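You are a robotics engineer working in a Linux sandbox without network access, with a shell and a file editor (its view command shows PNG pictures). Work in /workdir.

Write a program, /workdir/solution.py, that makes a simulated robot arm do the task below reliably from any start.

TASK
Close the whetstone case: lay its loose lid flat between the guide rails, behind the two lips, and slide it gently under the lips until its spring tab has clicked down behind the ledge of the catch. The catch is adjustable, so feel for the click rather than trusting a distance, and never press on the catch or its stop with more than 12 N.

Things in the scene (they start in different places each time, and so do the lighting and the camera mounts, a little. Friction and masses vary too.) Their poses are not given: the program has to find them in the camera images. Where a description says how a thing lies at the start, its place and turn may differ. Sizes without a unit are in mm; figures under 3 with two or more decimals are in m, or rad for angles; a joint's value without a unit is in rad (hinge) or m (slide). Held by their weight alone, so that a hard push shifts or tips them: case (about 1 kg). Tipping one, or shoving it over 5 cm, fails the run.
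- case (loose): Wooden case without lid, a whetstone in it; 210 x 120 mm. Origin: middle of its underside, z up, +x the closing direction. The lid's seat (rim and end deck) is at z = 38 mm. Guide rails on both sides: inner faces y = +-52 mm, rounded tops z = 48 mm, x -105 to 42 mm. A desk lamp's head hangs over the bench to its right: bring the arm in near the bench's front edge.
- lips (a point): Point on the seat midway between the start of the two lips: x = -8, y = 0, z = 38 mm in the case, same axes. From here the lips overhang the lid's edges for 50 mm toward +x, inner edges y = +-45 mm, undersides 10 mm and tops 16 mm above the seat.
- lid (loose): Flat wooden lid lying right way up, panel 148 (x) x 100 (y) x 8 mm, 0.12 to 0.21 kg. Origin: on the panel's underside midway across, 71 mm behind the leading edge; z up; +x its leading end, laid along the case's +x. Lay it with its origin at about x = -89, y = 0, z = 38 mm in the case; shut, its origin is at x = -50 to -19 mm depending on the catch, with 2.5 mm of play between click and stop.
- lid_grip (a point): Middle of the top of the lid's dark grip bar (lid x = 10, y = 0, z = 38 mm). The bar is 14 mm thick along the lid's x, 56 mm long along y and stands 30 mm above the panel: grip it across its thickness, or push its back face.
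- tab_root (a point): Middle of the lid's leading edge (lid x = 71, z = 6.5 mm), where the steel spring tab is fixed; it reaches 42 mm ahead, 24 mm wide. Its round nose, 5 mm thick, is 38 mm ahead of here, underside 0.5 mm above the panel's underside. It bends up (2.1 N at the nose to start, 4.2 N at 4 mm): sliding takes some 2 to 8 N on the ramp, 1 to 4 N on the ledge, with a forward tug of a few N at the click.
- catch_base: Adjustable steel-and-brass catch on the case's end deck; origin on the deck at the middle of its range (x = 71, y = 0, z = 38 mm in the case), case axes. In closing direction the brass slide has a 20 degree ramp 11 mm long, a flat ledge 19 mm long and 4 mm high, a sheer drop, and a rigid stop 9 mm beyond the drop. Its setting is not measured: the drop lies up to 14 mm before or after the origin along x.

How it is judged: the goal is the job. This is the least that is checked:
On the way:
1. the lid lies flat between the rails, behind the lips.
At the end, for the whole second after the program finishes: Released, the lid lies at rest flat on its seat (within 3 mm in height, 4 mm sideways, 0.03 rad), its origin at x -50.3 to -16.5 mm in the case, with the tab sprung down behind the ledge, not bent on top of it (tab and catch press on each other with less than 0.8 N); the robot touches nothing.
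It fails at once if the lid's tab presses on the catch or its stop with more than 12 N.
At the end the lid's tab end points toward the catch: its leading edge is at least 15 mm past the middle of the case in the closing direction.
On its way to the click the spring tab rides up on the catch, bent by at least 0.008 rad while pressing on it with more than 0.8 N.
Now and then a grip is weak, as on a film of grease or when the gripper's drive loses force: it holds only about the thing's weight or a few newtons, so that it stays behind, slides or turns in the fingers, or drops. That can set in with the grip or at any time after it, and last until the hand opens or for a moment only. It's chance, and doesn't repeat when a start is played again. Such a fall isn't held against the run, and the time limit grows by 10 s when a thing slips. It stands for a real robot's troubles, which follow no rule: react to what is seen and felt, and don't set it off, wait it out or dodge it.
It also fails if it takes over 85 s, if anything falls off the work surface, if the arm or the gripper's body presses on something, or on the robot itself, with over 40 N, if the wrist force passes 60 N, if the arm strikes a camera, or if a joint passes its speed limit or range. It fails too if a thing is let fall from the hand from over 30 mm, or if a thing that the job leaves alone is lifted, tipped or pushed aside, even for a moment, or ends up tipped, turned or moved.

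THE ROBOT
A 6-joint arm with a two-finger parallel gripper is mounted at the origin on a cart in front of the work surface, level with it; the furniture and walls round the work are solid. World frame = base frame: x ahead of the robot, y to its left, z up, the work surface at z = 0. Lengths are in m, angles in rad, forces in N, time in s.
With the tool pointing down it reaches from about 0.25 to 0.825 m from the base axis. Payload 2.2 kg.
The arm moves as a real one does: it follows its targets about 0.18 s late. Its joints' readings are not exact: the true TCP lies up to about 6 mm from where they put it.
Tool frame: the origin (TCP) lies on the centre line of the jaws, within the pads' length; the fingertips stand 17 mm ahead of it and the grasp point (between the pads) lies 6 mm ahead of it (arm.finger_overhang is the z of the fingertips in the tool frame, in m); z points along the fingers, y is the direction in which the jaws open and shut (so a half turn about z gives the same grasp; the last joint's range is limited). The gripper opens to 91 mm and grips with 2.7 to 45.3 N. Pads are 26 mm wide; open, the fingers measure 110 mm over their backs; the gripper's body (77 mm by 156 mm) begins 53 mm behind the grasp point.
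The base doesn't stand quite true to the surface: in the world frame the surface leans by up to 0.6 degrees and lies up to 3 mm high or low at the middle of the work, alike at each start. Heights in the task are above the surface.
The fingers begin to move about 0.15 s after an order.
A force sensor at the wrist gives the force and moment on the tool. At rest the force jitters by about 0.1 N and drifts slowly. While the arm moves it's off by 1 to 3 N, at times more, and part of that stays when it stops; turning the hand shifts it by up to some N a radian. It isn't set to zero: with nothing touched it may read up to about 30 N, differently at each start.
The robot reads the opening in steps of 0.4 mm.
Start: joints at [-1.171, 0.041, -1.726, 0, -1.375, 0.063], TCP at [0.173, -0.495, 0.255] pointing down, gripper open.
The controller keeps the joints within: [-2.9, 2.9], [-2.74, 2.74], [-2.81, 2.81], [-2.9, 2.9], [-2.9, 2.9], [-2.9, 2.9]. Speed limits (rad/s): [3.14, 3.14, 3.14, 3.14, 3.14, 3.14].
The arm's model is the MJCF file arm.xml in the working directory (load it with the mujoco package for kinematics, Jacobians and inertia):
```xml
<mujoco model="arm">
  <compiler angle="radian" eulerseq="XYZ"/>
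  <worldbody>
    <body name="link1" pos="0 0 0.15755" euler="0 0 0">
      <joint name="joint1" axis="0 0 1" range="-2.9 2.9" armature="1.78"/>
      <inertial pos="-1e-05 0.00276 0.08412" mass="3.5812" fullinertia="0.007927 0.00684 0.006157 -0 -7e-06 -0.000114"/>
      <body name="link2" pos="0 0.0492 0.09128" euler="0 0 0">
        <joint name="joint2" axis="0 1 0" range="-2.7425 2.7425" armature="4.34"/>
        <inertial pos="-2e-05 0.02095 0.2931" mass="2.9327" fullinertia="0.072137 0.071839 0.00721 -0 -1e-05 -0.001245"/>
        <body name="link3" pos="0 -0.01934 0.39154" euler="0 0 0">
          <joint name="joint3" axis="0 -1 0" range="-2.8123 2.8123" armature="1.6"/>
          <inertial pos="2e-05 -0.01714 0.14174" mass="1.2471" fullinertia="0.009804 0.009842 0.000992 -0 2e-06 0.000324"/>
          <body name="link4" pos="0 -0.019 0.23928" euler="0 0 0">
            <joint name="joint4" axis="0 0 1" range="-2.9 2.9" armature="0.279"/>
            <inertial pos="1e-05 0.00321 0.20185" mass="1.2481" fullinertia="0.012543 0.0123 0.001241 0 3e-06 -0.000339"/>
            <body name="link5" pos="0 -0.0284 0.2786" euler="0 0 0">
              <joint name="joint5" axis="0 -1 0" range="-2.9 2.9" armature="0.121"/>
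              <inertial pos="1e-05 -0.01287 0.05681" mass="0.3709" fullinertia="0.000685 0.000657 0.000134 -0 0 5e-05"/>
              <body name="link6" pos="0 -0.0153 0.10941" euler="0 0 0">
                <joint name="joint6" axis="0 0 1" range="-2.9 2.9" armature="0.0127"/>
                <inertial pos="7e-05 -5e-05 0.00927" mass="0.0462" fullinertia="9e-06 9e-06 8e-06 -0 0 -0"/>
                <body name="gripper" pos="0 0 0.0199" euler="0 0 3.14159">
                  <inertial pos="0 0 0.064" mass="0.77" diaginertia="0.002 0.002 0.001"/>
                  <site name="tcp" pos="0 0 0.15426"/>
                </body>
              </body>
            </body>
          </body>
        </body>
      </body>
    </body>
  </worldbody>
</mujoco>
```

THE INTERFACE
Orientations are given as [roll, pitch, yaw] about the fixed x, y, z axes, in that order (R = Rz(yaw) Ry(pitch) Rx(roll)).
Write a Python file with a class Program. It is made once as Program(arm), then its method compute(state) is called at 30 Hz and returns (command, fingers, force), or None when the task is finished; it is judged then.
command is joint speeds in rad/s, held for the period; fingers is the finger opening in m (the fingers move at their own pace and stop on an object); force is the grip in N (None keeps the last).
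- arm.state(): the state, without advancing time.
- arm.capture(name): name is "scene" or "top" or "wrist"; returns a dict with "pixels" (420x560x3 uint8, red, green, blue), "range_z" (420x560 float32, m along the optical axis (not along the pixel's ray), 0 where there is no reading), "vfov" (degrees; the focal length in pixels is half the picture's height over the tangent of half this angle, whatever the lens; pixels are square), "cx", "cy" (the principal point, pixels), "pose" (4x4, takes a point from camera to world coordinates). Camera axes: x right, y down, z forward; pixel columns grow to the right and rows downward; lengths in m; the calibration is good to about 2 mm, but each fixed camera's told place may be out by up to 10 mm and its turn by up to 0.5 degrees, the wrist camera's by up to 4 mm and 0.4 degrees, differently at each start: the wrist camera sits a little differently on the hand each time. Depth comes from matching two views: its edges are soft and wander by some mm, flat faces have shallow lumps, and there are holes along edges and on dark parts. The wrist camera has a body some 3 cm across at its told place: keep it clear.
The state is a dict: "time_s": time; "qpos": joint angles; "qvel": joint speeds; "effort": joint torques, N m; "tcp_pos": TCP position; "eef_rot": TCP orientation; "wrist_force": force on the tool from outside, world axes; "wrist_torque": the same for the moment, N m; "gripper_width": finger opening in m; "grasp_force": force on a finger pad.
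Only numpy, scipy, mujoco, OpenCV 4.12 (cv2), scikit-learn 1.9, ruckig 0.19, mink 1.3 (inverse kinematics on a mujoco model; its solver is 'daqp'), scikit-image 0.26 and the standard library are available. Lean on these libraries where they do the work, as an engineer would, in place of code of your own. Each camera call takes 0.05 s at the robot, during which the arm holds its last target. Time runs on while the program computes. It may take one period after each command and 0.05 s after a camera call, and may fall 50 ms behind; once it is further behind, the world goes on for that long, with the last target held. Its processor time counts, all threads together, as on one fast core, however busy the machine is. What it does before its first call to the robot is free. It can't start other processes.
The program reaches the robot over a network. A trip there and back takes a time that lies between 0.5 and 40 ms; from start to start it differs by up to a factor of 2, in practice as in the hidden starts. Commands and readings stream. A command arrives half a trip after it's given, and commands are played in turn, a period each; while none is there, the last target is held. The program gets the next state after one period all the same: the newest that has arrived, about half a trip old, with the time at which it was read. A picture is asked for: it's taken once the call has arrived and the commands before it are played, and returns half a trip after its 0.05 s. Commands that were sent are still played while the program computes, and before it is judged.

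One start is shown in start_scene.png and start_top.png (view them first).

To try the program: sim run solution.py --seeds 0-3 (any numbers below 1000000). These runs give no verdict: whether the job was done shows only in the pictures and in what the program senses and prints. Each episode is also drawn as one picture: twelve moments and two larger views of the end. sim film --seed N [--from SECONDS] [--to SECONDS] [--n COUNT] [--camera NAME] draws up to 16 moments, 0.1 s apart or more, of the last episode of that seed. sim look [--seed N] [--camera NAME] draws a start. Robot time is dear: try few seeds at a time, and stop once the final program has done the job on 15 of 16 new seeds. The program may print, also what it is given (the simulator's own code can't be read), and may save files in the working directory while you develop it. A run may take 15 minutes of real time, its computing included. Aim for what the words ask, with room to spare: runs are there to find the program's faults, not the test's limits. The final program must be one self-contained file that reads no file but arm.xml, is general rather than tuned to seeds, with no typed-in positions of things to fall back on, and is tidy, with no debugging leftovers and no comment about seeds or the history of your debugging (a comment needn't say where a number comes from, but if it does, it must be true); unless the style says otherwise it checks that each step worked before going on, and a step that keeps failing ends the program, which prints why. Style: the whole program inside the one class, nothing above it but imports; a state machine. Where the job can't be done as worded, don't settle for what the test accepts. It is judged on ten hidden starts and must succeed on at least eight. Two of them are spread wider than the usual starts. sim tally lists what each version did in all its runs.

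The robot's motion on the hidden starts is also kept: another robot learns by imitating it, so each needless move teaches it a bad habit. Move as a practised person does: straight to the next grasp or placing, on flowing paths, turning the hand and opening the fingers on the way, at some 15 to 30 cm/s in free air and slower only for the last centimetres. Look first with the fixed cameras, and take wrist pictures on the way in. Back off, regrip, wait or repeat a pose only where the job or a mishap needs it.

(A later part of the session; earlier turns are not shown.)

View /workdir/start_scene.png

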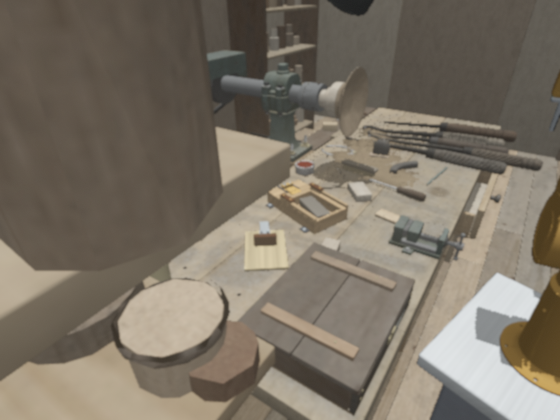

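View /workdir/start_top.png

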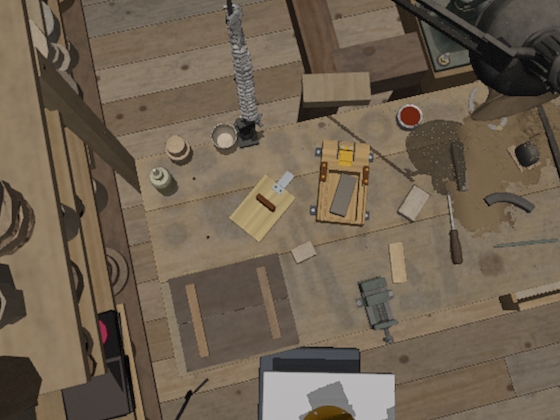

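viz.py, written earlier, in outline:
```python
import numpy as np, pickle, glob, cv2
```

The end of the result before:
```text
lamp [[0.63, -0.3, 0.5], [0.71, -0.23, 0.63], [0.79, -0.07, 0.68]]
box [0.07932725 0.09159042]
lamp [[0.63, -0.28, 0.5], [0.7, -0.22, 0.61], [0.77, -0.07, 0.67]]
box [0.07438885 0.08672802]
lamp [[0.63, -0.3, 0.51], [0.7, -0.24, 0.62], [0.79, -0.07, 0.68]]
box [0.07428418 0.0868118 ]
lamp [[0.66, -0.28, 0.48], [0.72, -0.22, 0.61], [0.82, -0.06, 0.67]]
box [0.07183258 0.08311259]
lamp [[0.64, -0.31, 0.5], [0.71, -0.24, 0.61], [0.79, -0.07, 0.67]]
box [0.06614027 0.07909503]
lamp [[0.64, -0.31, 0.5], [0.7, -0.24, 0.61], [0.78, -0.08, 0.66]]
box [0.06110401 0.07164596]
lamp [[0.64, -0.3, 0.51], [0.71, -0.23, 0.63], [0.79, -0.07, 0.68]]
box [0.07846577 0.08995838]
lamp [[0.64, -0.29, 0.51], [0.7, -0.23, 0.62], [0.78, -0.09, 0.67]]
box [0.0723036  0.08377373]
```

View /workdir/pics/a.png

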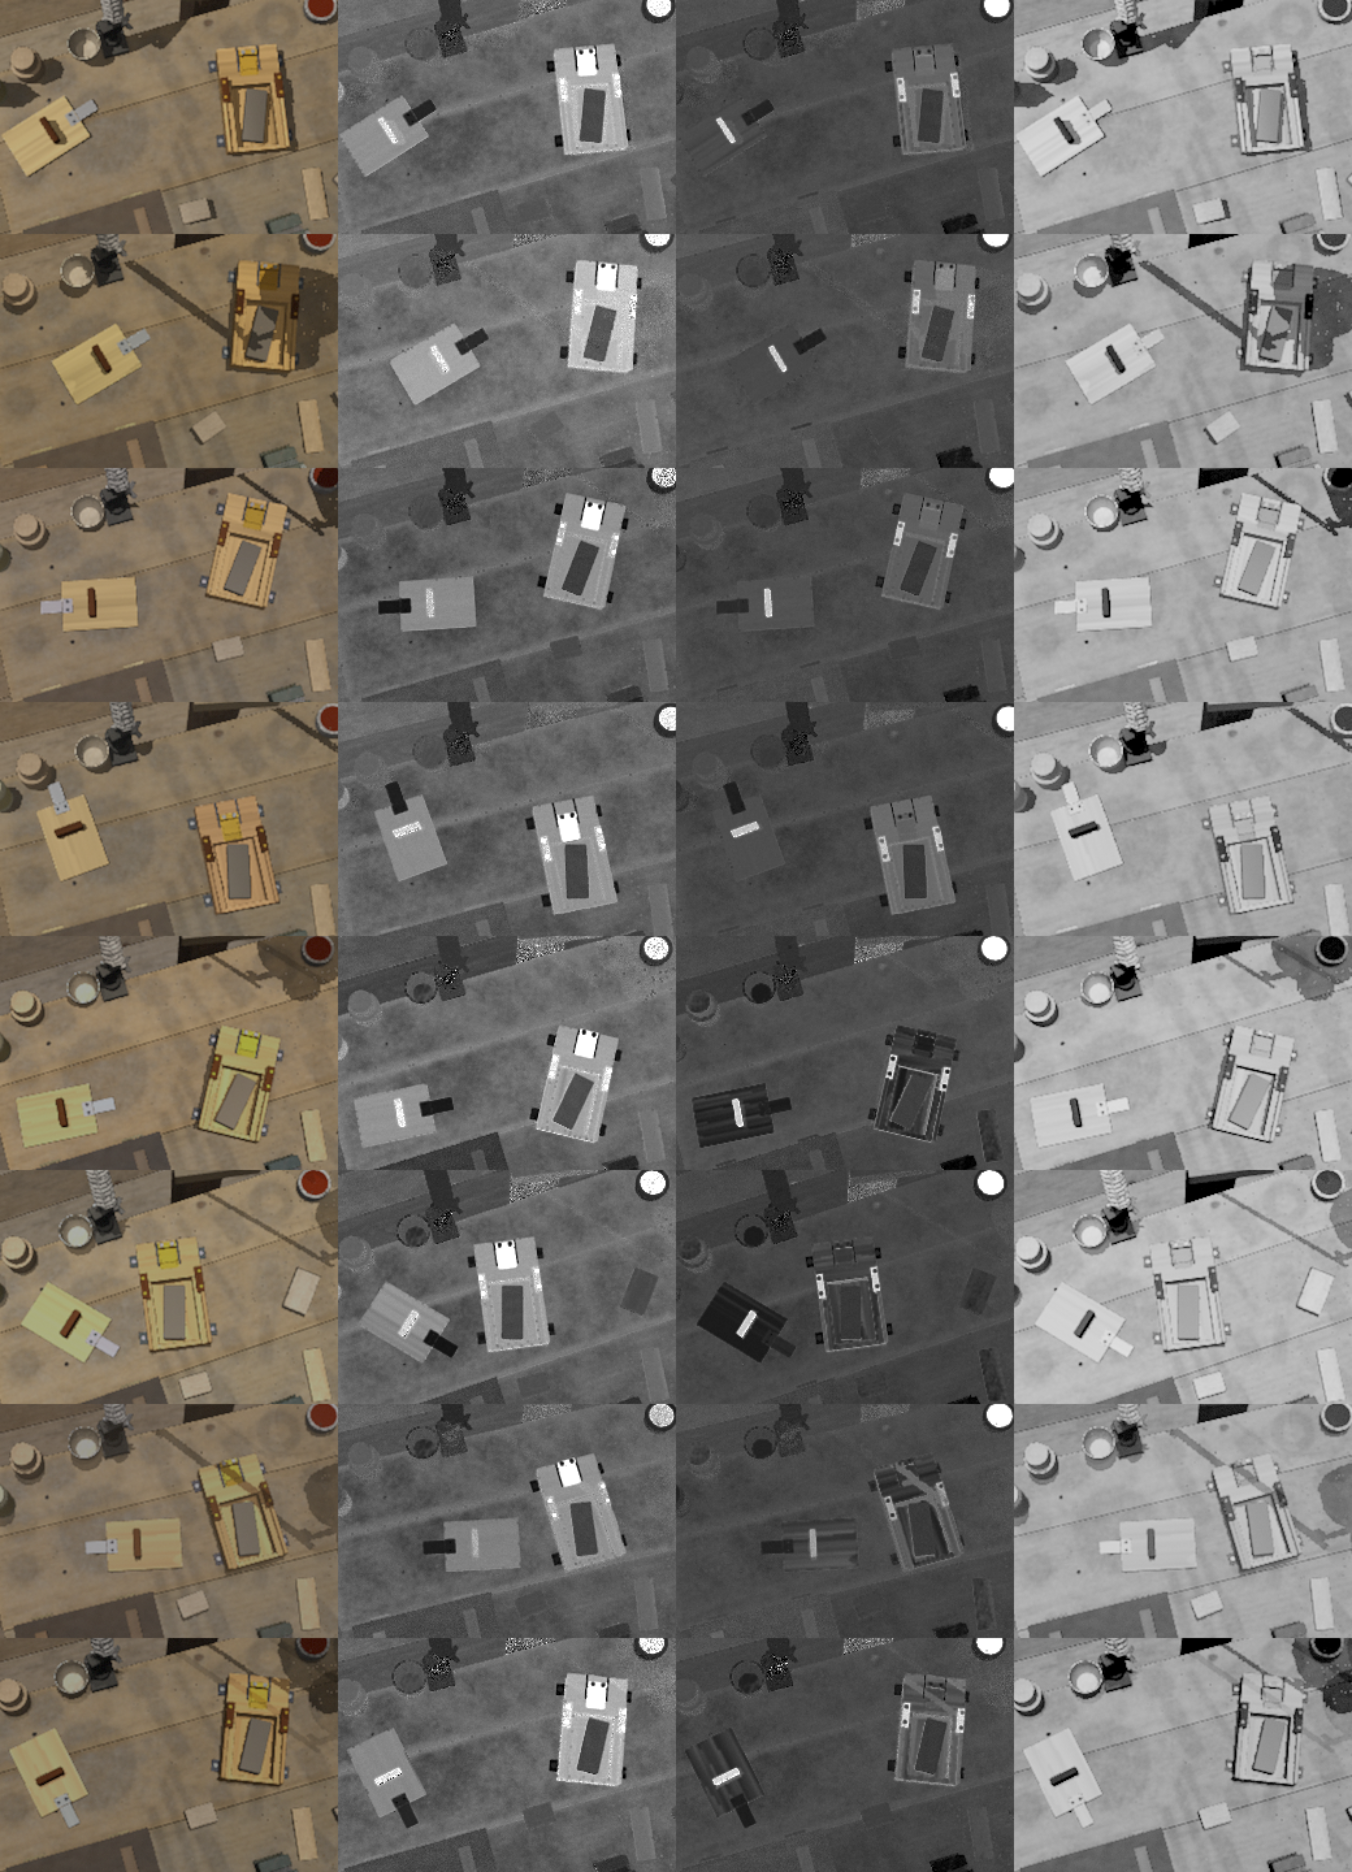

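```bash
cd /workdir; cat > explore.py <<'E'
import numpy as np, pickle, time, cv2, mujoco, ruckig
from scipy.spatial.transform import Rotation as Rot
DT=1/30
def cloud(c,z=None):
    z=c['range_z'] if z is None else z;h,w=z.shape;f=h/2/np.tan(np.radians(c['vfov'])/2)
    u,v=np.meshgrid(np.arange(w),np.arange(h))
    P=np.stack([(u-c['cx'])/f*z,(v-c['cy'])/f*z,z],-1)
    return P@c['pose'][:3,:3].T+c['pose'][:3,3], z>0
def plane(c,uv,z):
    f=210/np.tan(np.radians(c['vfov'])/2)
    d=np.c_[(uv[:,0]-c['cx'])/f,(uv[:,1]-c['cy'])/f,np.ones(len(uv))]@c['pose'][:3,:3].T
    o=c['pose'][:3,3];return o+d*((z-o[2])/d[:,2:])
def blobs(c,z):
    im=cv2.GaussianBlur(c['pixels'].astype('f4'),(0,0),.7)+2
    r=np.log(im[...,0]/im[...,1]);y=np.log(im[...,1]/im[...,2])
    n,lab,st,_=cv2.connectedComponentsWithStats((r>np.median(r)+.25).astype('u1'))
    out=[]
    for i in range(1,n):
        if st[i,4]<30: continue
        v,u=np.nonzero(lab==i);P=plane(c,np.c_[u,v],z)[:,:2]
        w,V=np.linalg.eigh(np.cov(P.T));s=np.sqrt(12*w)
        if .035<s[1]<.085 and s[0]<.04 and s[0]<.65*s[1]: out.append((P.mean(0),V[:,1]))
    def Y(p,z):
        q=(np.r_[p,z]-c['pose'][:3,3])@c['pose'][:3,:3];f=210/np.tan(np.radians(c['vfov'])/2)
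        return y[int(np.clip(q[1]/q[2]*f+c['cy'],0,419)),int(np.clip(q[0]/q[2]*f+c['cx'],0,559))]
    return out,Y
def coarse(c):
    B,Y=blobs(c,.045);best=None;case=None
    for p,a in B:
        for s in(1,-1):
            x=s*np.array([a[1],-a[0]]);sc=min(Y(p-.04*x,.008),Y(p+.025*x,.008))-Y(p+.075*x,.008)
            if .3<p[0]<.8 and(best is None or sc>best[0]):best=(sc,p,np.arctan2(x[1],x[0]))
        for q,b in B:
            if abs(np.linalg.norm(p-q)-.105)<.012 and abs(a@b)>.95 and p[1]>q[1] and abs((p-q)@a)<.02:
                y=(p-q)/np.linalg.norm(p-q);x=np.array([y[1],-y[0]]);case=((p+q)/2-.017*x,np.arctan2(x[1],x[0]))
    return best[1:],case
class Program:
    def __init__(s,arm):
        s.arm=arm;s.m=mujoco.MjModel.from_xml_path('arm.xml');s.d=mujoco.MjData(s.m);s.g=None;s.log=[];s.pics=[]
        s.w=.06;s.f=30
    def ik(s,p):
        R=Rot.from_euler('xyz',[np.pi,0,p[3]]).as_matrix();q=s.q.copy();J=np.zeros((6,6))
        for _ in range(3):
            s.d.qpos[:]=q;mujoco.mj_kinematics(s.m,s.d);mujoco.mj_comPos(s.m,s.d);mujoco.mj_jacSite(s.m,s.d,J[:3],J[3:],0)
            q+=np.linalg.solve(J,np.r_[p[:3]-s.d.site_xpos[0],Rot.from_matrix(R@s.d.site_xmat[0].reshape(3,3).T).as_rotvec()])
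        return q
    def go(s,p,v=.28):
        i=s.i;i.target_position=list(p);i.max_velocity=[v,v,v,1.6]
        while True:
            r=s.o.update(i,s.out);s.out.pass_to_input(i);yield
            if r==ruckig.Result.Finished:break
    def wait(s,t):
        for _ in range(int(t*30)):yield
    def pic(s,tag,n='wrist'):
        c=s.arm.capture(n);c['tag']=tag;c['st']=s.st;c['st2']=s.arm.state();s.pics.append(c);return c
    def run(s):
        top=s.pic('top','top');(g,ly),(cp,cy)=coarse(top);print(g,ly,cp,cy)
        opts=[]
        for side in(1,-1):
            for k in(-1,0,1):
                y=ly+side*np.pi/2+2*np.pi*k;y2=cy+side*np.pi/2
                if abs(np.arctan2(g[1],g[0])-y)<2.75:opts.append((abs(y-y2)+.3*abs(y+1.23),y,y2))
        _,y,y2=min(opts)
        yield from s.go([*g,.17,y]);s.pic('lid_moving');yield from s.wait(.6);c=s.pic('lid_hi')
        B,_=blobs(c,.032);p=min(B,key=lambda b:np.linalg.norm(b[0]-g))[0];print('off',p-g);cp=cp+p-g;g=p
        yield from s.go([*g,.09,y]);yield from s.wait(.4);s.pic('lid_lo')
        yield from s.go([*g,.034,y],.1);yield from s.wait(.4);s.pic('open');s.w=0
        yield from s.wait(1);s.pic('grip')
        yield from s.go([*g,.12,y]);yield from s.wait(.4);s.pic('lift')
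        h=cp-.079*np.array([np.cos(cy),np.sin(cy)])
        yield from s.go([*h,.12,y2]);s.pic('hover_moving');yield from s.wait(.6);s.pic('hover_hi')
        yield from s.go([*h,.098,y2]);yield from s.wait(.6);s.pic('hover_lo')
        # free-air sweep at sliding speed
        yield from s.go([*h,.11,y2]);yield from s.wait(.3)
        yield from s.go([*(h+.03*np.array([np.cos(cy),np.sin(cy)])),.11,y2],.012);yield from s.wait(.6)
    def compute(s,st):
        s.st=st
        if s.g is None:
            s.q=st['qpos'].copy();s.o=ruckig.Ruckig(4,DT);s.i=ruckig.InputParameter(4);s.out=ruckig.OutputParameter(4)
            s.i.current_position=[*st['tcp_pos'],st['eef_rot'][2]];s.i.max_acceleration=[.8]*3+[4];s.i.max_jerk=[5]*3+[25];s.g=s.run()
        try:next(s.g)
        except StopIteration:
            pickle.dump((s.pics,s.log),open(f'data/e{time.time():.2f}.pkl','wb'));return None
        p=np.array(s.i.current_position);q=s.ik(p);v=(q-s.q)/DT;s.q=q
        s.log.append(dict(st,cmd=p,qc=q))
        return v,s.w,s.f
E
python - <<'E'
import explore,glob,pickle
for f in sorted(glob.glob('data/g*')): print(explore.coarse(pickle.load(open(f,'rb'))['top']))
E
```

```text
((array([0.5630444 , 0.34620565]), np.float64(-1.0037156299065444)), (array([ 0.61886368, -0.05323423]), np.float64(0.04408256124745162)))
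((array([0.54458207, 0.24125341]), np.float64(-1.0561686509677233)), (array([ 0.62776519, -0.07506468]), np.float64(-0.11806823729342202)))
((array([0.54403857, 0.25852386]), np.float64(1.6414579609502602)), (array([ 0.6483245 , -0.04561931]), np.float64(-0.2617451978920722)))
((array([0.57680289, 0.31597789]), np.float64(0.34160935441041984)), None)
((array([0.47566925, 0.31797201]), np.float64(-1.4047074496321508)), None)
((array([0.53526494, 0.29414634]), np.float64(-2.173314278378699)), (array([0.58158125, 0.09605773]), np.float64(0.06945261846913768)))
Traceback (most recent call last):
  File "<stdin>", line 2, in <module>
  File "/workdir/explore.py", line 36, in coarse
    return best[1:],case
           ~~~~^^^^
TypeError: 'NoneType' object is not subscriptable
```

```bash
cd /workdir; sed -i 's/np.median(r)+.25/np.median(r)+.16/; s/st\[i,4\]<30/st[i,4]<20/' explore.py; python - <<'E'
import explore,glob,pickle
for f in sorted(glob.glob('data/g*')):
    c=pickle.load(open(f,'rb'))['top'];print(c['pose'][:3,3].round(3),explore.coarse(c))
E
```

```text
[0.299 0.137 1.423] ((array([0.56226895, 0.34595445]), np.float64(-1.0090028173456904)), (array([ 0.61882548, -0.05342069]), np.float64(0.06300509413291615)))
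[0.31  0.146 1.39 ] ((array([0.54403347, 0.24121804]), np.float64(-1.056609909873658)), (array([ 0.62818948, -0.07513211]), np.float64(-0.11028850756660184)))
[0.314 0.137 1.417] ((array([0.54230837, 0.257944  ]), np.float64(1.641181438761299)), (array([ 0.6487529 , -0.04601368]), np.float64(-0.23986419564281525)))
[0.315 0.156 1.397] ((array([0.57690494, 0.31611548]), np.float64(0.3368601547057277)), (array([ 0.53072886, -0.00323824]), np.float64(0.18356068294395733)))
[0.288 0.144 1.416] ((array([0.47526256, 0.31815157]), np.float64(-1.3967311562887994)), (array([ 0.52254019, -0.02599119]), np.float64(-0.2836323363812822)))
[0.313 0.144 1.384] ((array([0.53602919, 0.29359219]), np.float64(-2.170806184877485)), (array([0.58269469, 0.09635414]), np.float64(0.061929039852172844)))
[0.294 0.126 1.42 ] ((array([0.52529801, 0.16273789]), np.float64(1.660782979679557)), None)
[0.31  0.153 1.387] ((array([0.53353631, 0.31519482]), np.float64(-2.706038840708498)), (array([ 0.62745277, -0.0776698 ]), np.float64(-0.11109895600588035)))
```

```bash
cd /workdir; sim run explore.py --seeds 1-3; ls data pics; cat > t2.py <<'E'
import numpy as np, pickle, glob, cv2
for k,f in enumerate(sorted(glob.glob('data/e*'))):
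    pics,log=pickle.load(open(f,'rb'));D={c['tag']:c for c in pics}
    ims=[D[t]['pixels'][...,::-1] for t in('lid_hi','lid_lo','open','grip','hover_hi','hover_lo')]
    cv2.imwrite(f'pics/e{k}.png',np.vstack([np.hstack(ims[:3]),np.hstack(ims[3:])]))
E
python t2.py
```

```text
seed 1: stopped at 3.99 s: the program stopped with an error, or used up its computing time (3.99 s)
  peaks (forces smoothed over 0.04 s; joint_speed as a share of its limit): {'wrist_N': 0.9, 'joint_speed': 0.26}
  printed:
    Traceback (most recent call last):
      File "/workdir/explore.py", line 81, in compute
        try:next(s.g)
            ~~~~^^^^^
      File "/workdir/explore.py", line 65, in run
        B,_=blobs(c,.032);p=min(B,key=lambda b:np.linalg.norm(b[0]-g))[0];print('off',p-g);cp=cp+p-g;g=p
                            ~~~^^^^^^^^^^^^^^^^^^^^^^^^^^^^^^^^^^^^^^^
    ValueError: min() iterable argument is empty
    [0.54403347 0.24121804] -1.056609909873658 [ 0.62818948 -0.07513211] -0.11028850756660184
seed 2: ran (18.65 s)
  peaks (forces smoothed over 0.04 s; joint_speed as a share of its limit): {'wrist_N': 2.49, 'joint_speed': 0.37}
  printed:
    [0.56226895 0.34595445] -1.0090028173456904 [ 0.61882548 -0.05342069] 0.06300509413291615
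    off [-0.00218542  0.00236855]
seed 3: ran (18.05 s)
  peaks (forces smoothed over 0.04 s; joint_speed as a share of its limit): {'wrist_N': 2.7, 'joint_speed': 0.39}
  printed:
    [0.54230837 0.257944  ] 1.641181438761299 [ 0.6487529  -0.04601368] -0.23986419564281525
    off [0.00892201 0.01349231]
seed 1 drawn, picture: /workdir/pics/film_11_1.png
seed 2 drawn, picture: /workdir/pics/film_11_2.png
seed 3 drawn, picture: /workdir/pics/film_11_3.png
3 run
data:
e1799219732.23.pkl
e1799219732.29.pkl
g1799219573.12.pkl
g1799219573.15.pkl
g1799219573.43.pkl
g1799219573.69.pkl
g1799219577.36.pkl
g1799219577.44.pkl
g1799219577.62.pkl
g1799219577.87.pkl

pics:
a.png
b.png
film_11_1.png
film_11_2.png
film_11_3.png
look_1.png
look_2.png
```

View /workdir/pics/e0.png

View /workdir/pics/e1.png

View /workdir/pics/film_11_2.png

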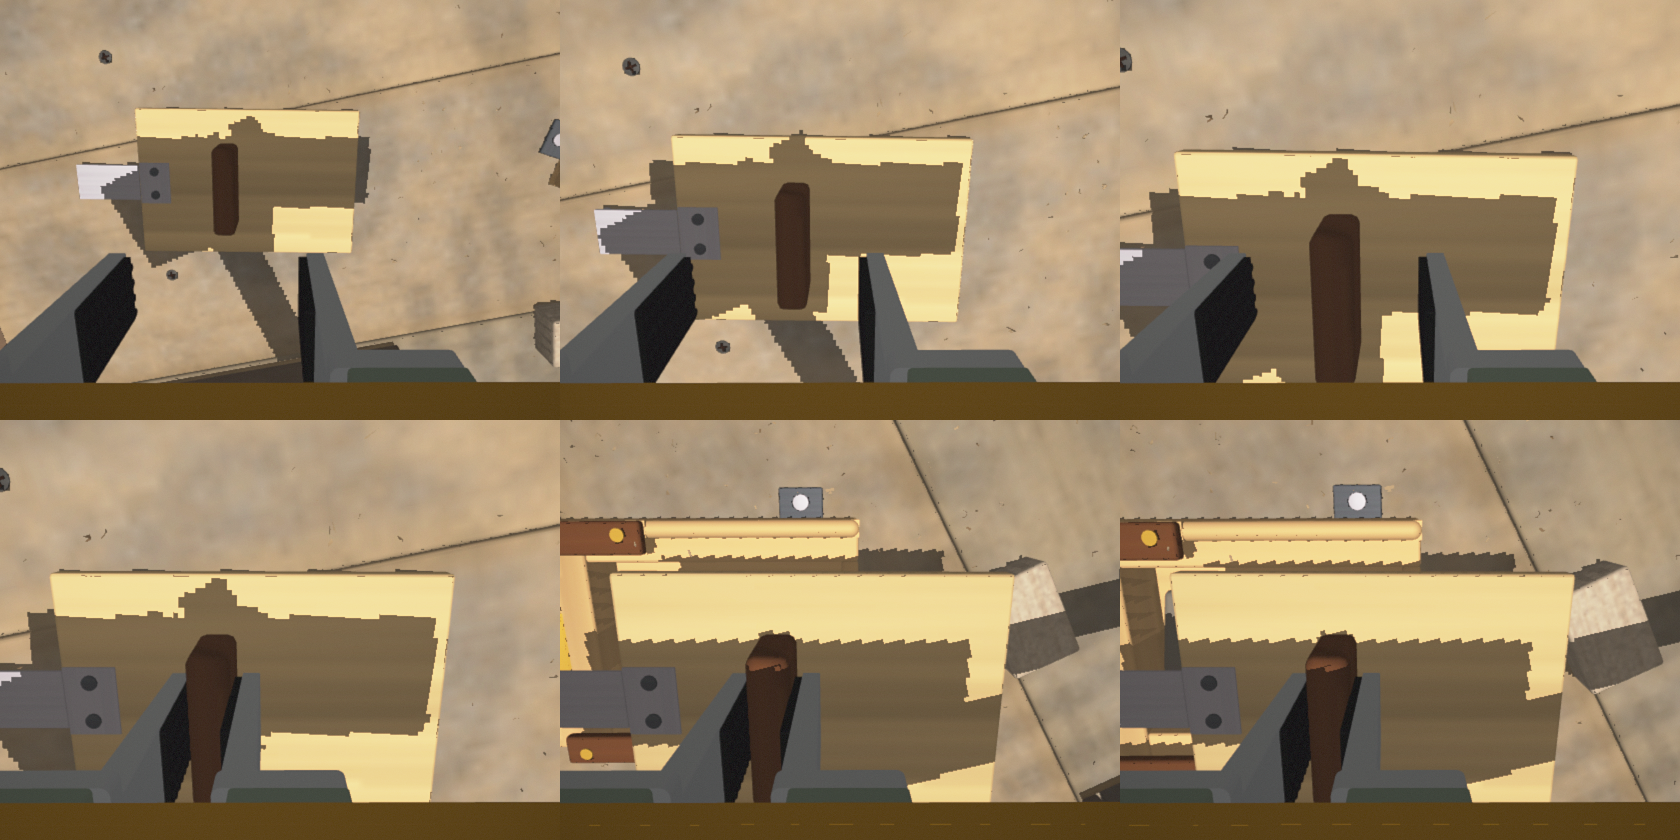

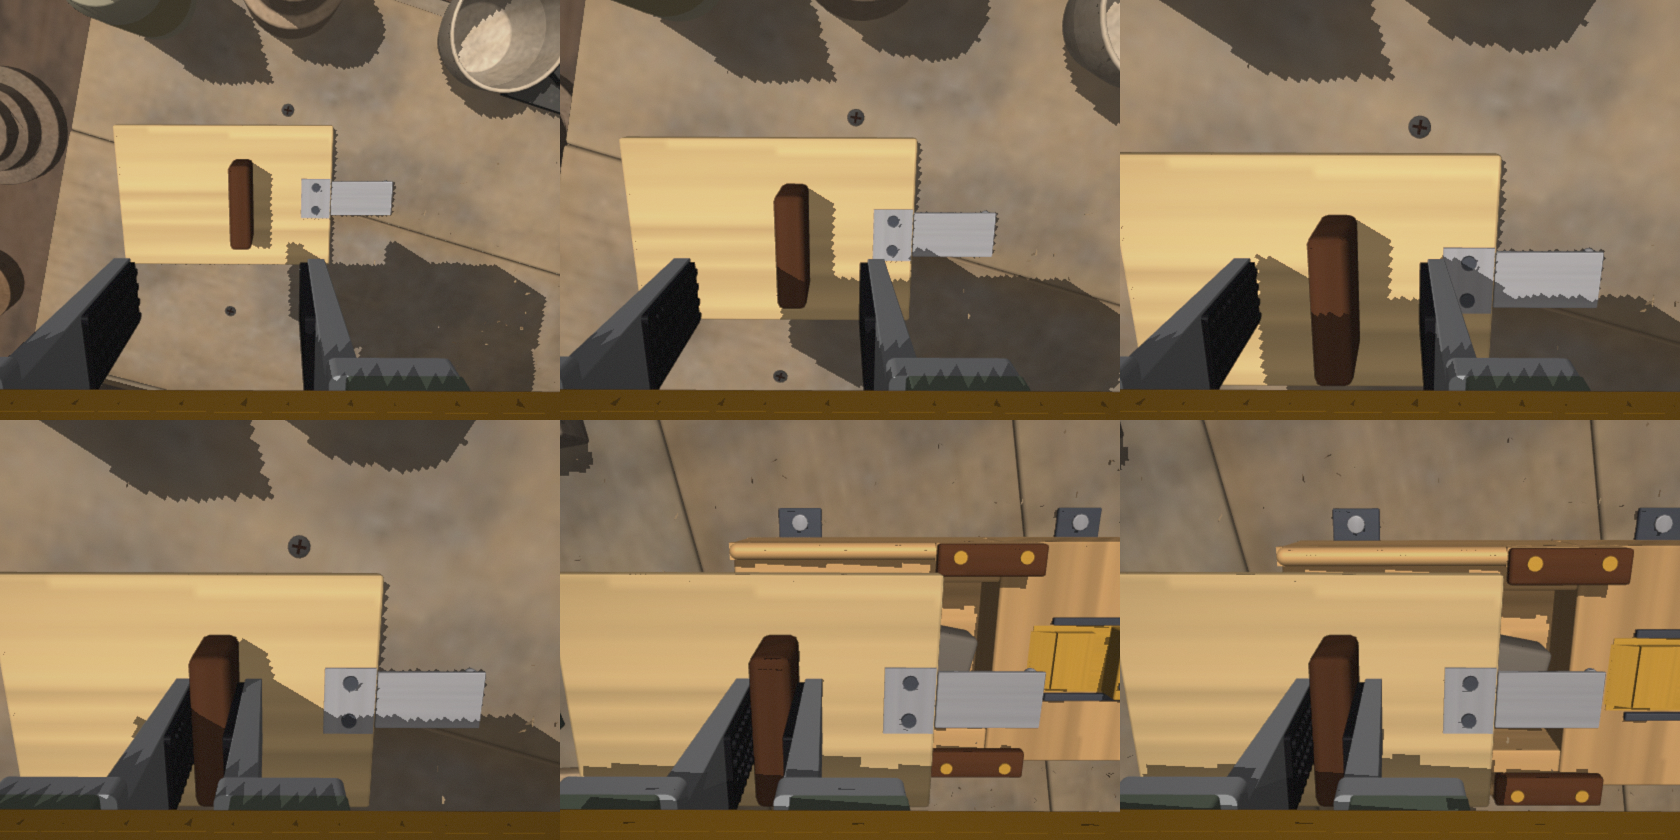

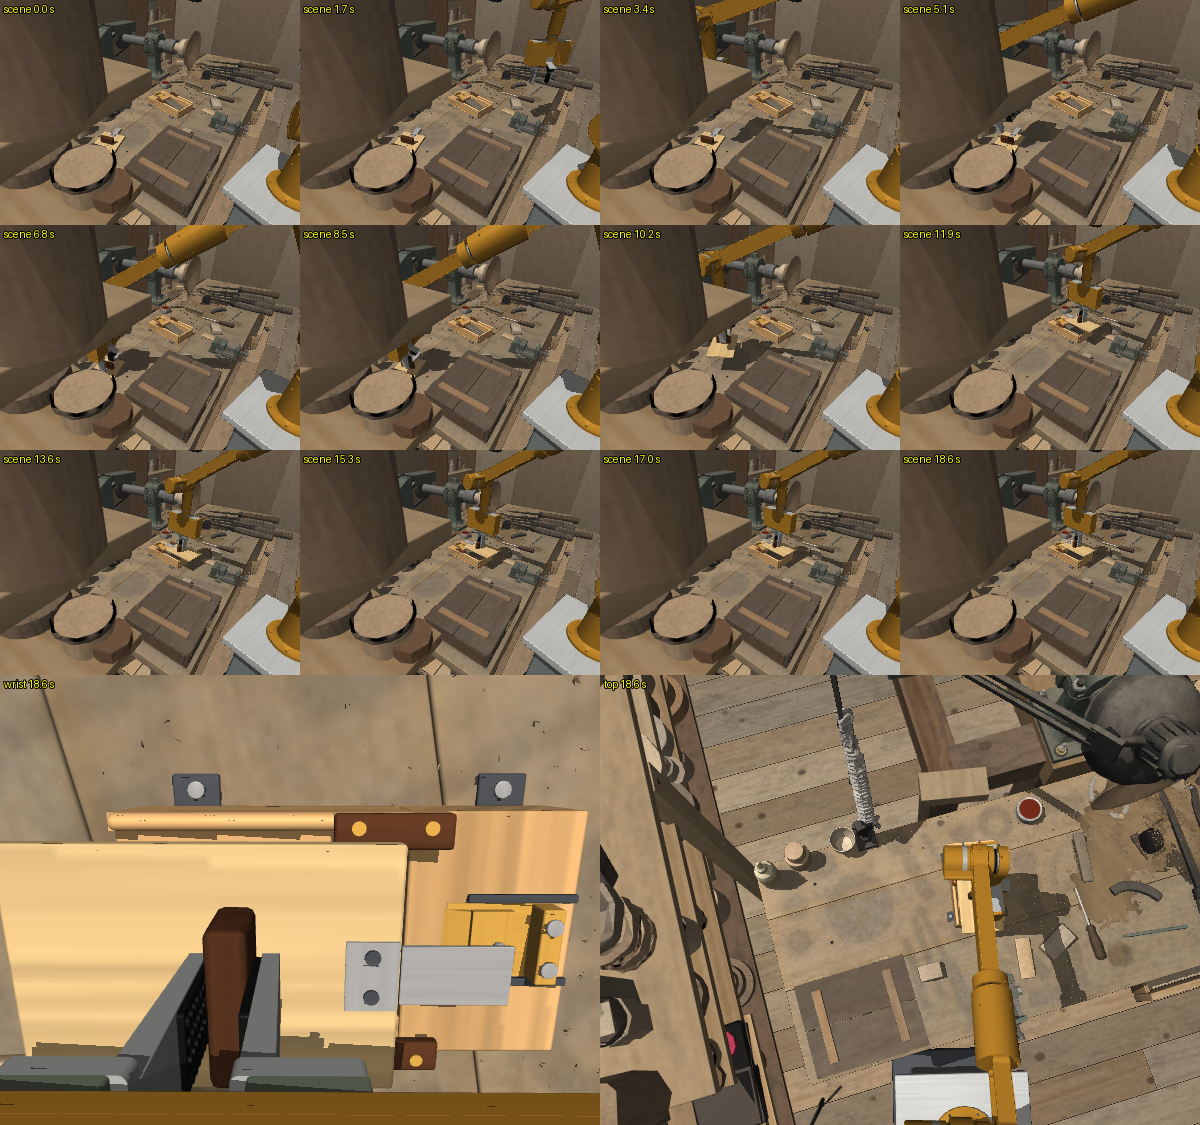

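```bash
cd /workdir; cat > t3.py <<'E'
import numpy as np, pickle, glob, cv2
from viz import cloud
rows=[]
for k,f in enumerate(sorted(glob.glob('data/e*'))):
    pics,log=pickle.load(open(f,'rb'));D={c['tag']:c for c in pics}
    for t in('lid_hi','hover_lo'):
        c=D[t];im=c['pixels'].astype('f4')+2;P,ok=cloud(c)
        n=lambda x,lo,hi:cv2.cvtColor((np.clip((x-lo)/(hi-lo),0,1)*255).astype('u1'),8)
        h=cv2.applyColorMap((np.clip((P[...,2]+.01)/.1,0,1)*255).astype('u1'),cv2.COLORMAP_TURBO);h[~ok]=0
        rows.append(np.hstack([n(np.log(im[...,1]/im[...,2]),-.1,.7),n(np.log(im[...,0]/im[...,1]),-.1,.7),h]))
    for c in pics: print(c['tag'],c['st']['time_s'],c['st2']['time_s'],c['st2']['gripper_width'],c['st2']['grasp_force'],c['st2']['tcp_pos'].round(4),list(c.keys()) if c['tag']=='top' else '')
cv2.imwrite('pics/a.png',np.vstack(rows))
try:
    import matplotlib; print('mpl')
except Exception as e: print(e)
E
python t3.py
```

View /workdir/pics/a.png

```text
top 0.0 0.0667 0.0915 0.0 [ 0.1734 -0.4951  0.2546] ['pixels', 'range_z', 'vfov', 'cx', 'cy', 'pose', 'tag', 'st', 'st2']
lid_moving 3.2667 3.3417 0.060024 0.0 [0.5367 0.2533 0.1722] 
lid_hi 3.9417 4.025 0.060024 0.0 [0.543  0.258  0.1709] 
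lid_lo 5.2583 5.3417 0.060024 0.0 [0.5518 0.2718 0.0912] 
open 6.6083 6.6917 0.060024 0.0 [0.552  0.2719 0.0351] 
grip 7.6917 7.7667 0.013908 29.94344025850296 [0.552  0.2716 0.0346] 
lift 9.0333 9.1167 0.013908 29.94145005941391 [0.5516 0.2714 0.1203] 
hover_moving 10.8833 10.9667 0.013908 29.941572546958923 [ 0.58   -0.0099  0.1242] 
hover_hi 11.5667 11.65 0.013908 29.9418506026268 [ 0.5814 -0.0139  0.1209] 
hover_lo 12.7833 12.8583 0.013908 29.941085278987885 [ 0.5816 -0.0137  0.0989] 
top 0.0 0.0667 0.0915 0.0 [ 0.1734 -0.4951  0.2546] ['pixels', 'range_z', 'vfov', 'cx', 'cy', 'pose', 'tag', 'st', 'st2']
lid_moving 3.6 3.6833 0.060024 0.0 [0.5584 0.3428 0.1718] 
lid_hi 4.2833 4.3667 0.060024 0.0 [0.5626 0.3462 0.1709] 
lid_lo 5.6 5.675 0.060024 0.0 [0.5607 0.3488 0.0914] 
open 6.9417 7.025 0.060024 0.0 [0.5608 0.3488 0.0352] 
grip 8.025 8.1083 0.013908 29.99968707561493 [0.5608 0.3485 0.0346] 
lift 9.375 9.45 0.013908 29.999141693115234 [0.5604 0.3483 0.1204] 
hover_moving 11.4167 11.5 0.013908 29.99879390001297 [ 0.5425 -0.0508  0.1258] 
hover_hi 12.1 12.1833 0.013908 29.999069273471832 [ 0.5385 -0.0562  0.1212] 
hover_lo 13.3167 13.3917 0.013908 29.9991238117218 [ 0.5385 -0.056   0.0989] 
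No module named 'matplotlib'
```

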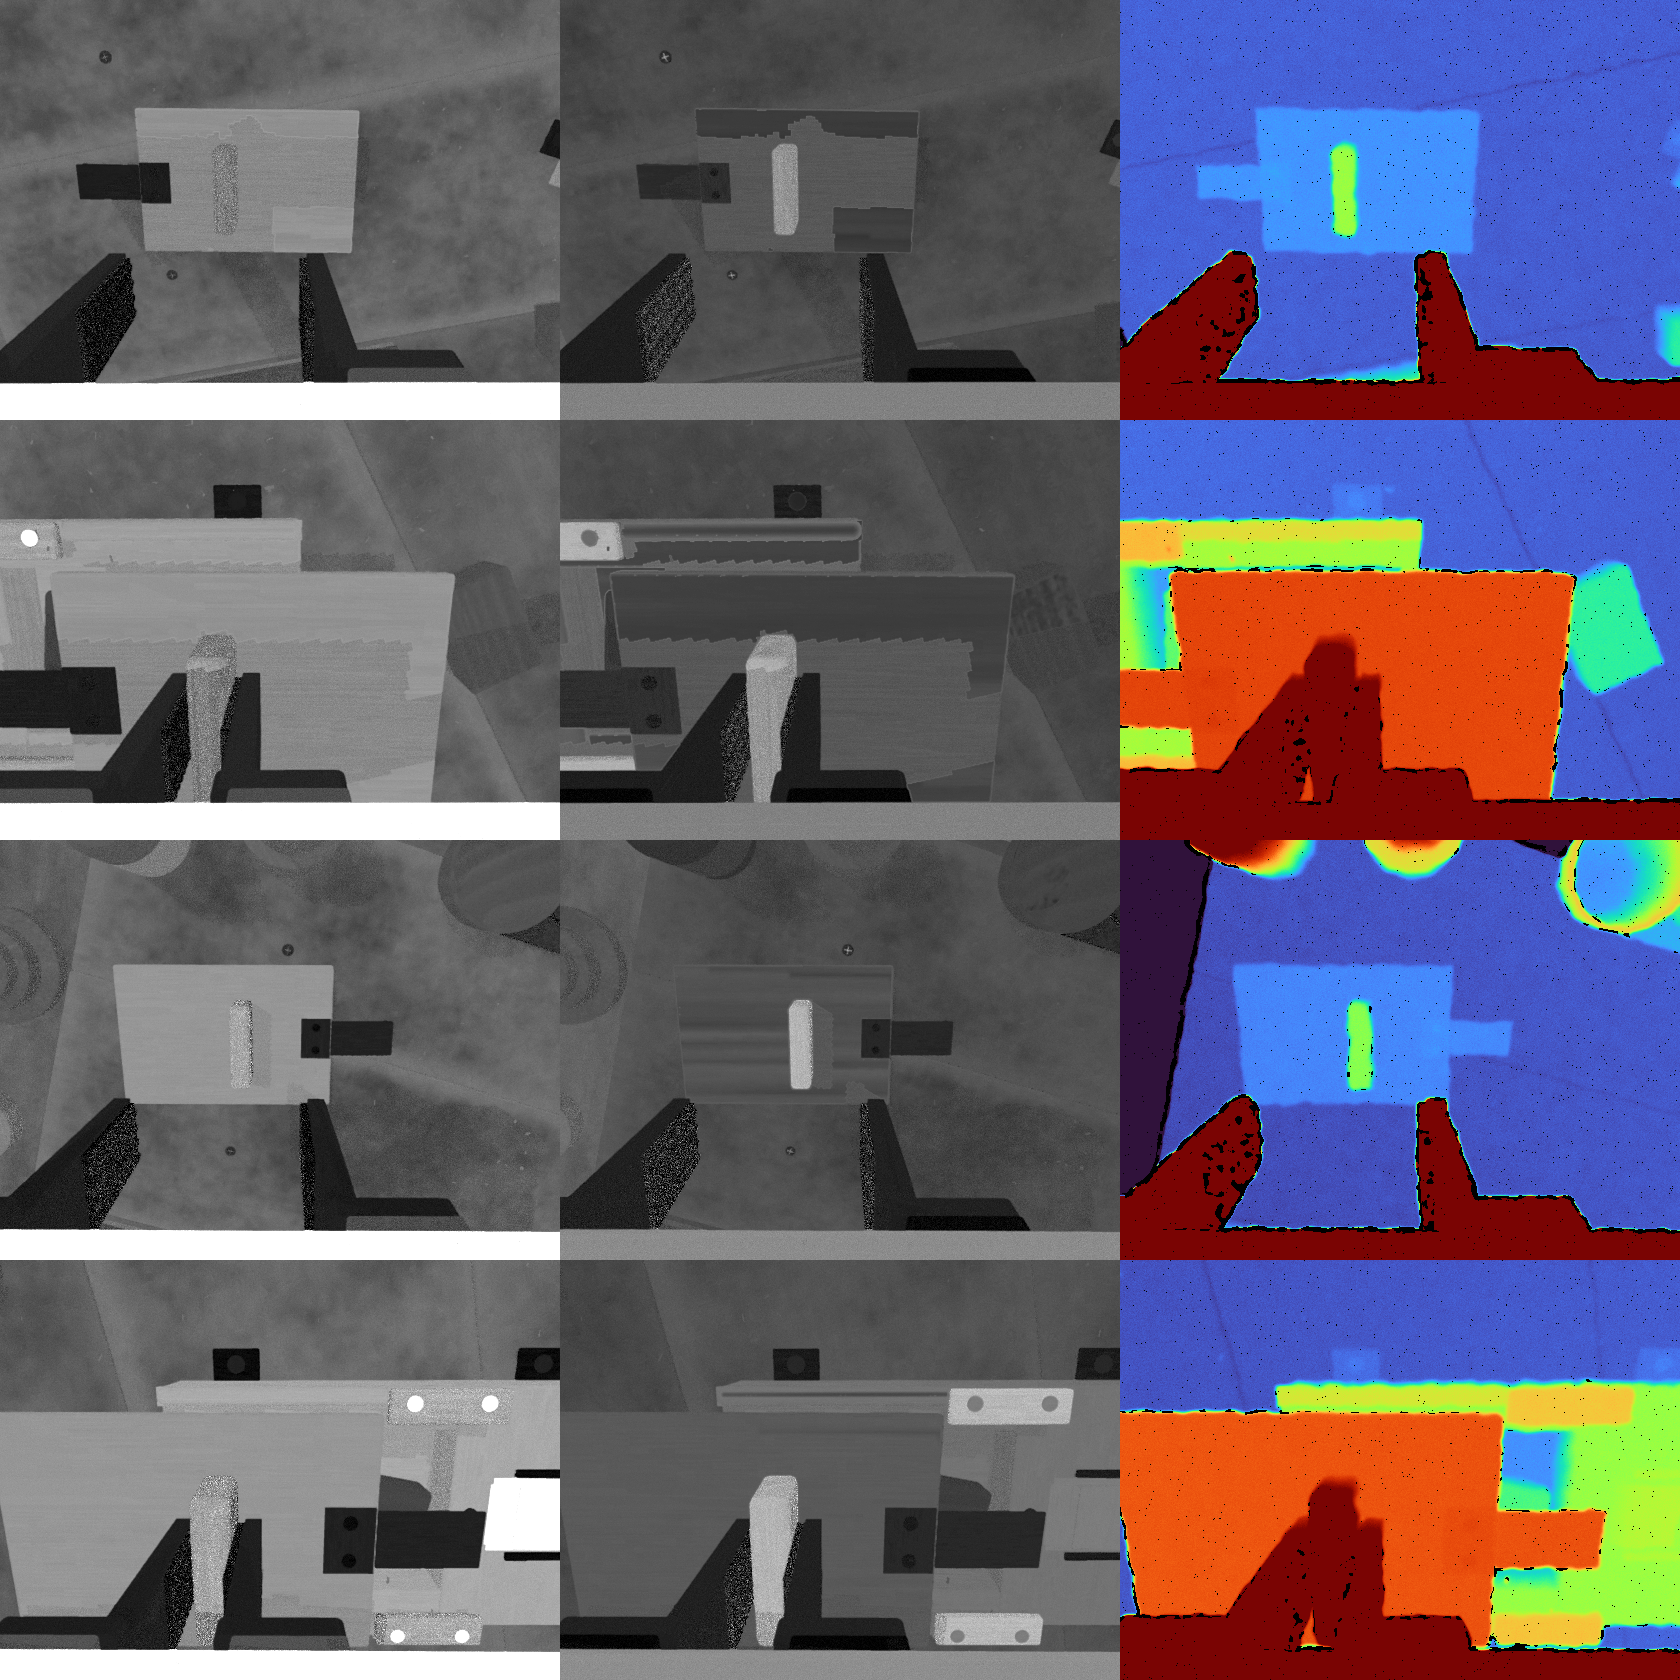

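```bash
cd /workdir; cat > plot.py <<'E'
import numpy as np, cv2
COL=[(0,0,220),(0,150,0),(220,0,0),(0,0,0),(200,0,200),(0,160,200)]
def panel(x,Y,title,W=1500,H=260,marks=()):
    Y=np.asarray(Y,float).reshape(len(x),-1);x=np.asarray(x);im=np.full((H,W,3),255,'u1')
    lo,hi=np.nanmin(Y),np.nanmax(Y);hi+=1e-9
    X=lambda v:(50+(v-x.min())/(np.ptp(x)+1e-9)*(W-60));Z=lambda v:H-20-(v-lo)/(hi-lo)*(H-40)
    def ticks(a,b,n):
        s=10**np.floor(np.log10((b-a)/n));s*=next(k for k in(1,2,5,10) if (b-a)/(s*k)<=n);return np.arange(np.ceil(a/s)*s,b,s)
    for v in ticks(lo,hi,9):cv2.line(im,(50,int(Z(v))),(W,int(Z(v))),(225,)*3);cv2.putText(im,f'{round(v,4):g}',(2,int(Z(v))+4),0,.4,(0,0,0))
    for v in ticks(x.min(),x.max(),W//60):cv2.line(im,(int(X(v)),0),(int(X(v)),H-15),(225,)*3);cv2.putText(im,f'{round(v,4):g}',(int(X(v))-8,H-4),0,.4,(0,0,0))
    for v,t in marks:cv2.line(im,(int(X(v)),0),(int(X(v)),H-15),(0,180,255));cv2.putText(im,t,(int(X(v)),28),0,.4,(0,100,200))
    for k in range(Y.shape[1]):cv2.polylines(im,[np.c_[X(x),Z(Y[:,k])].astype('i4')],False,COL[k],1,16)
    cv2.putText(im,title,(60,14),0,.5,(0,0,0));return im
E
cat > t4.py <<'E'
import numpy as np, pickle, glob, cv2
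from plot import panel
o=[]
for f in sorted(glob.glob('data/e*')):
    pics,log=pickle.load(open(f,'rb'));A=lambda k:np.array([l[k] for l in log]);t=A('time_s')
    o+=[panel(t,np.clip(1e3*(A('tcp_pos')-A('cmd')[:,:3]),-4,4),'err mm'),panel(t,A('wrist_force')-A('wrist_force')[0],'F'),panel(t,A('wrist_torque')-A('wrist_torque')[0],'T',H=200)]
cv2.imwrite('pics/a.png',np.vstack(o))
E
python t4.py
```

View /workdir/pics/a.png

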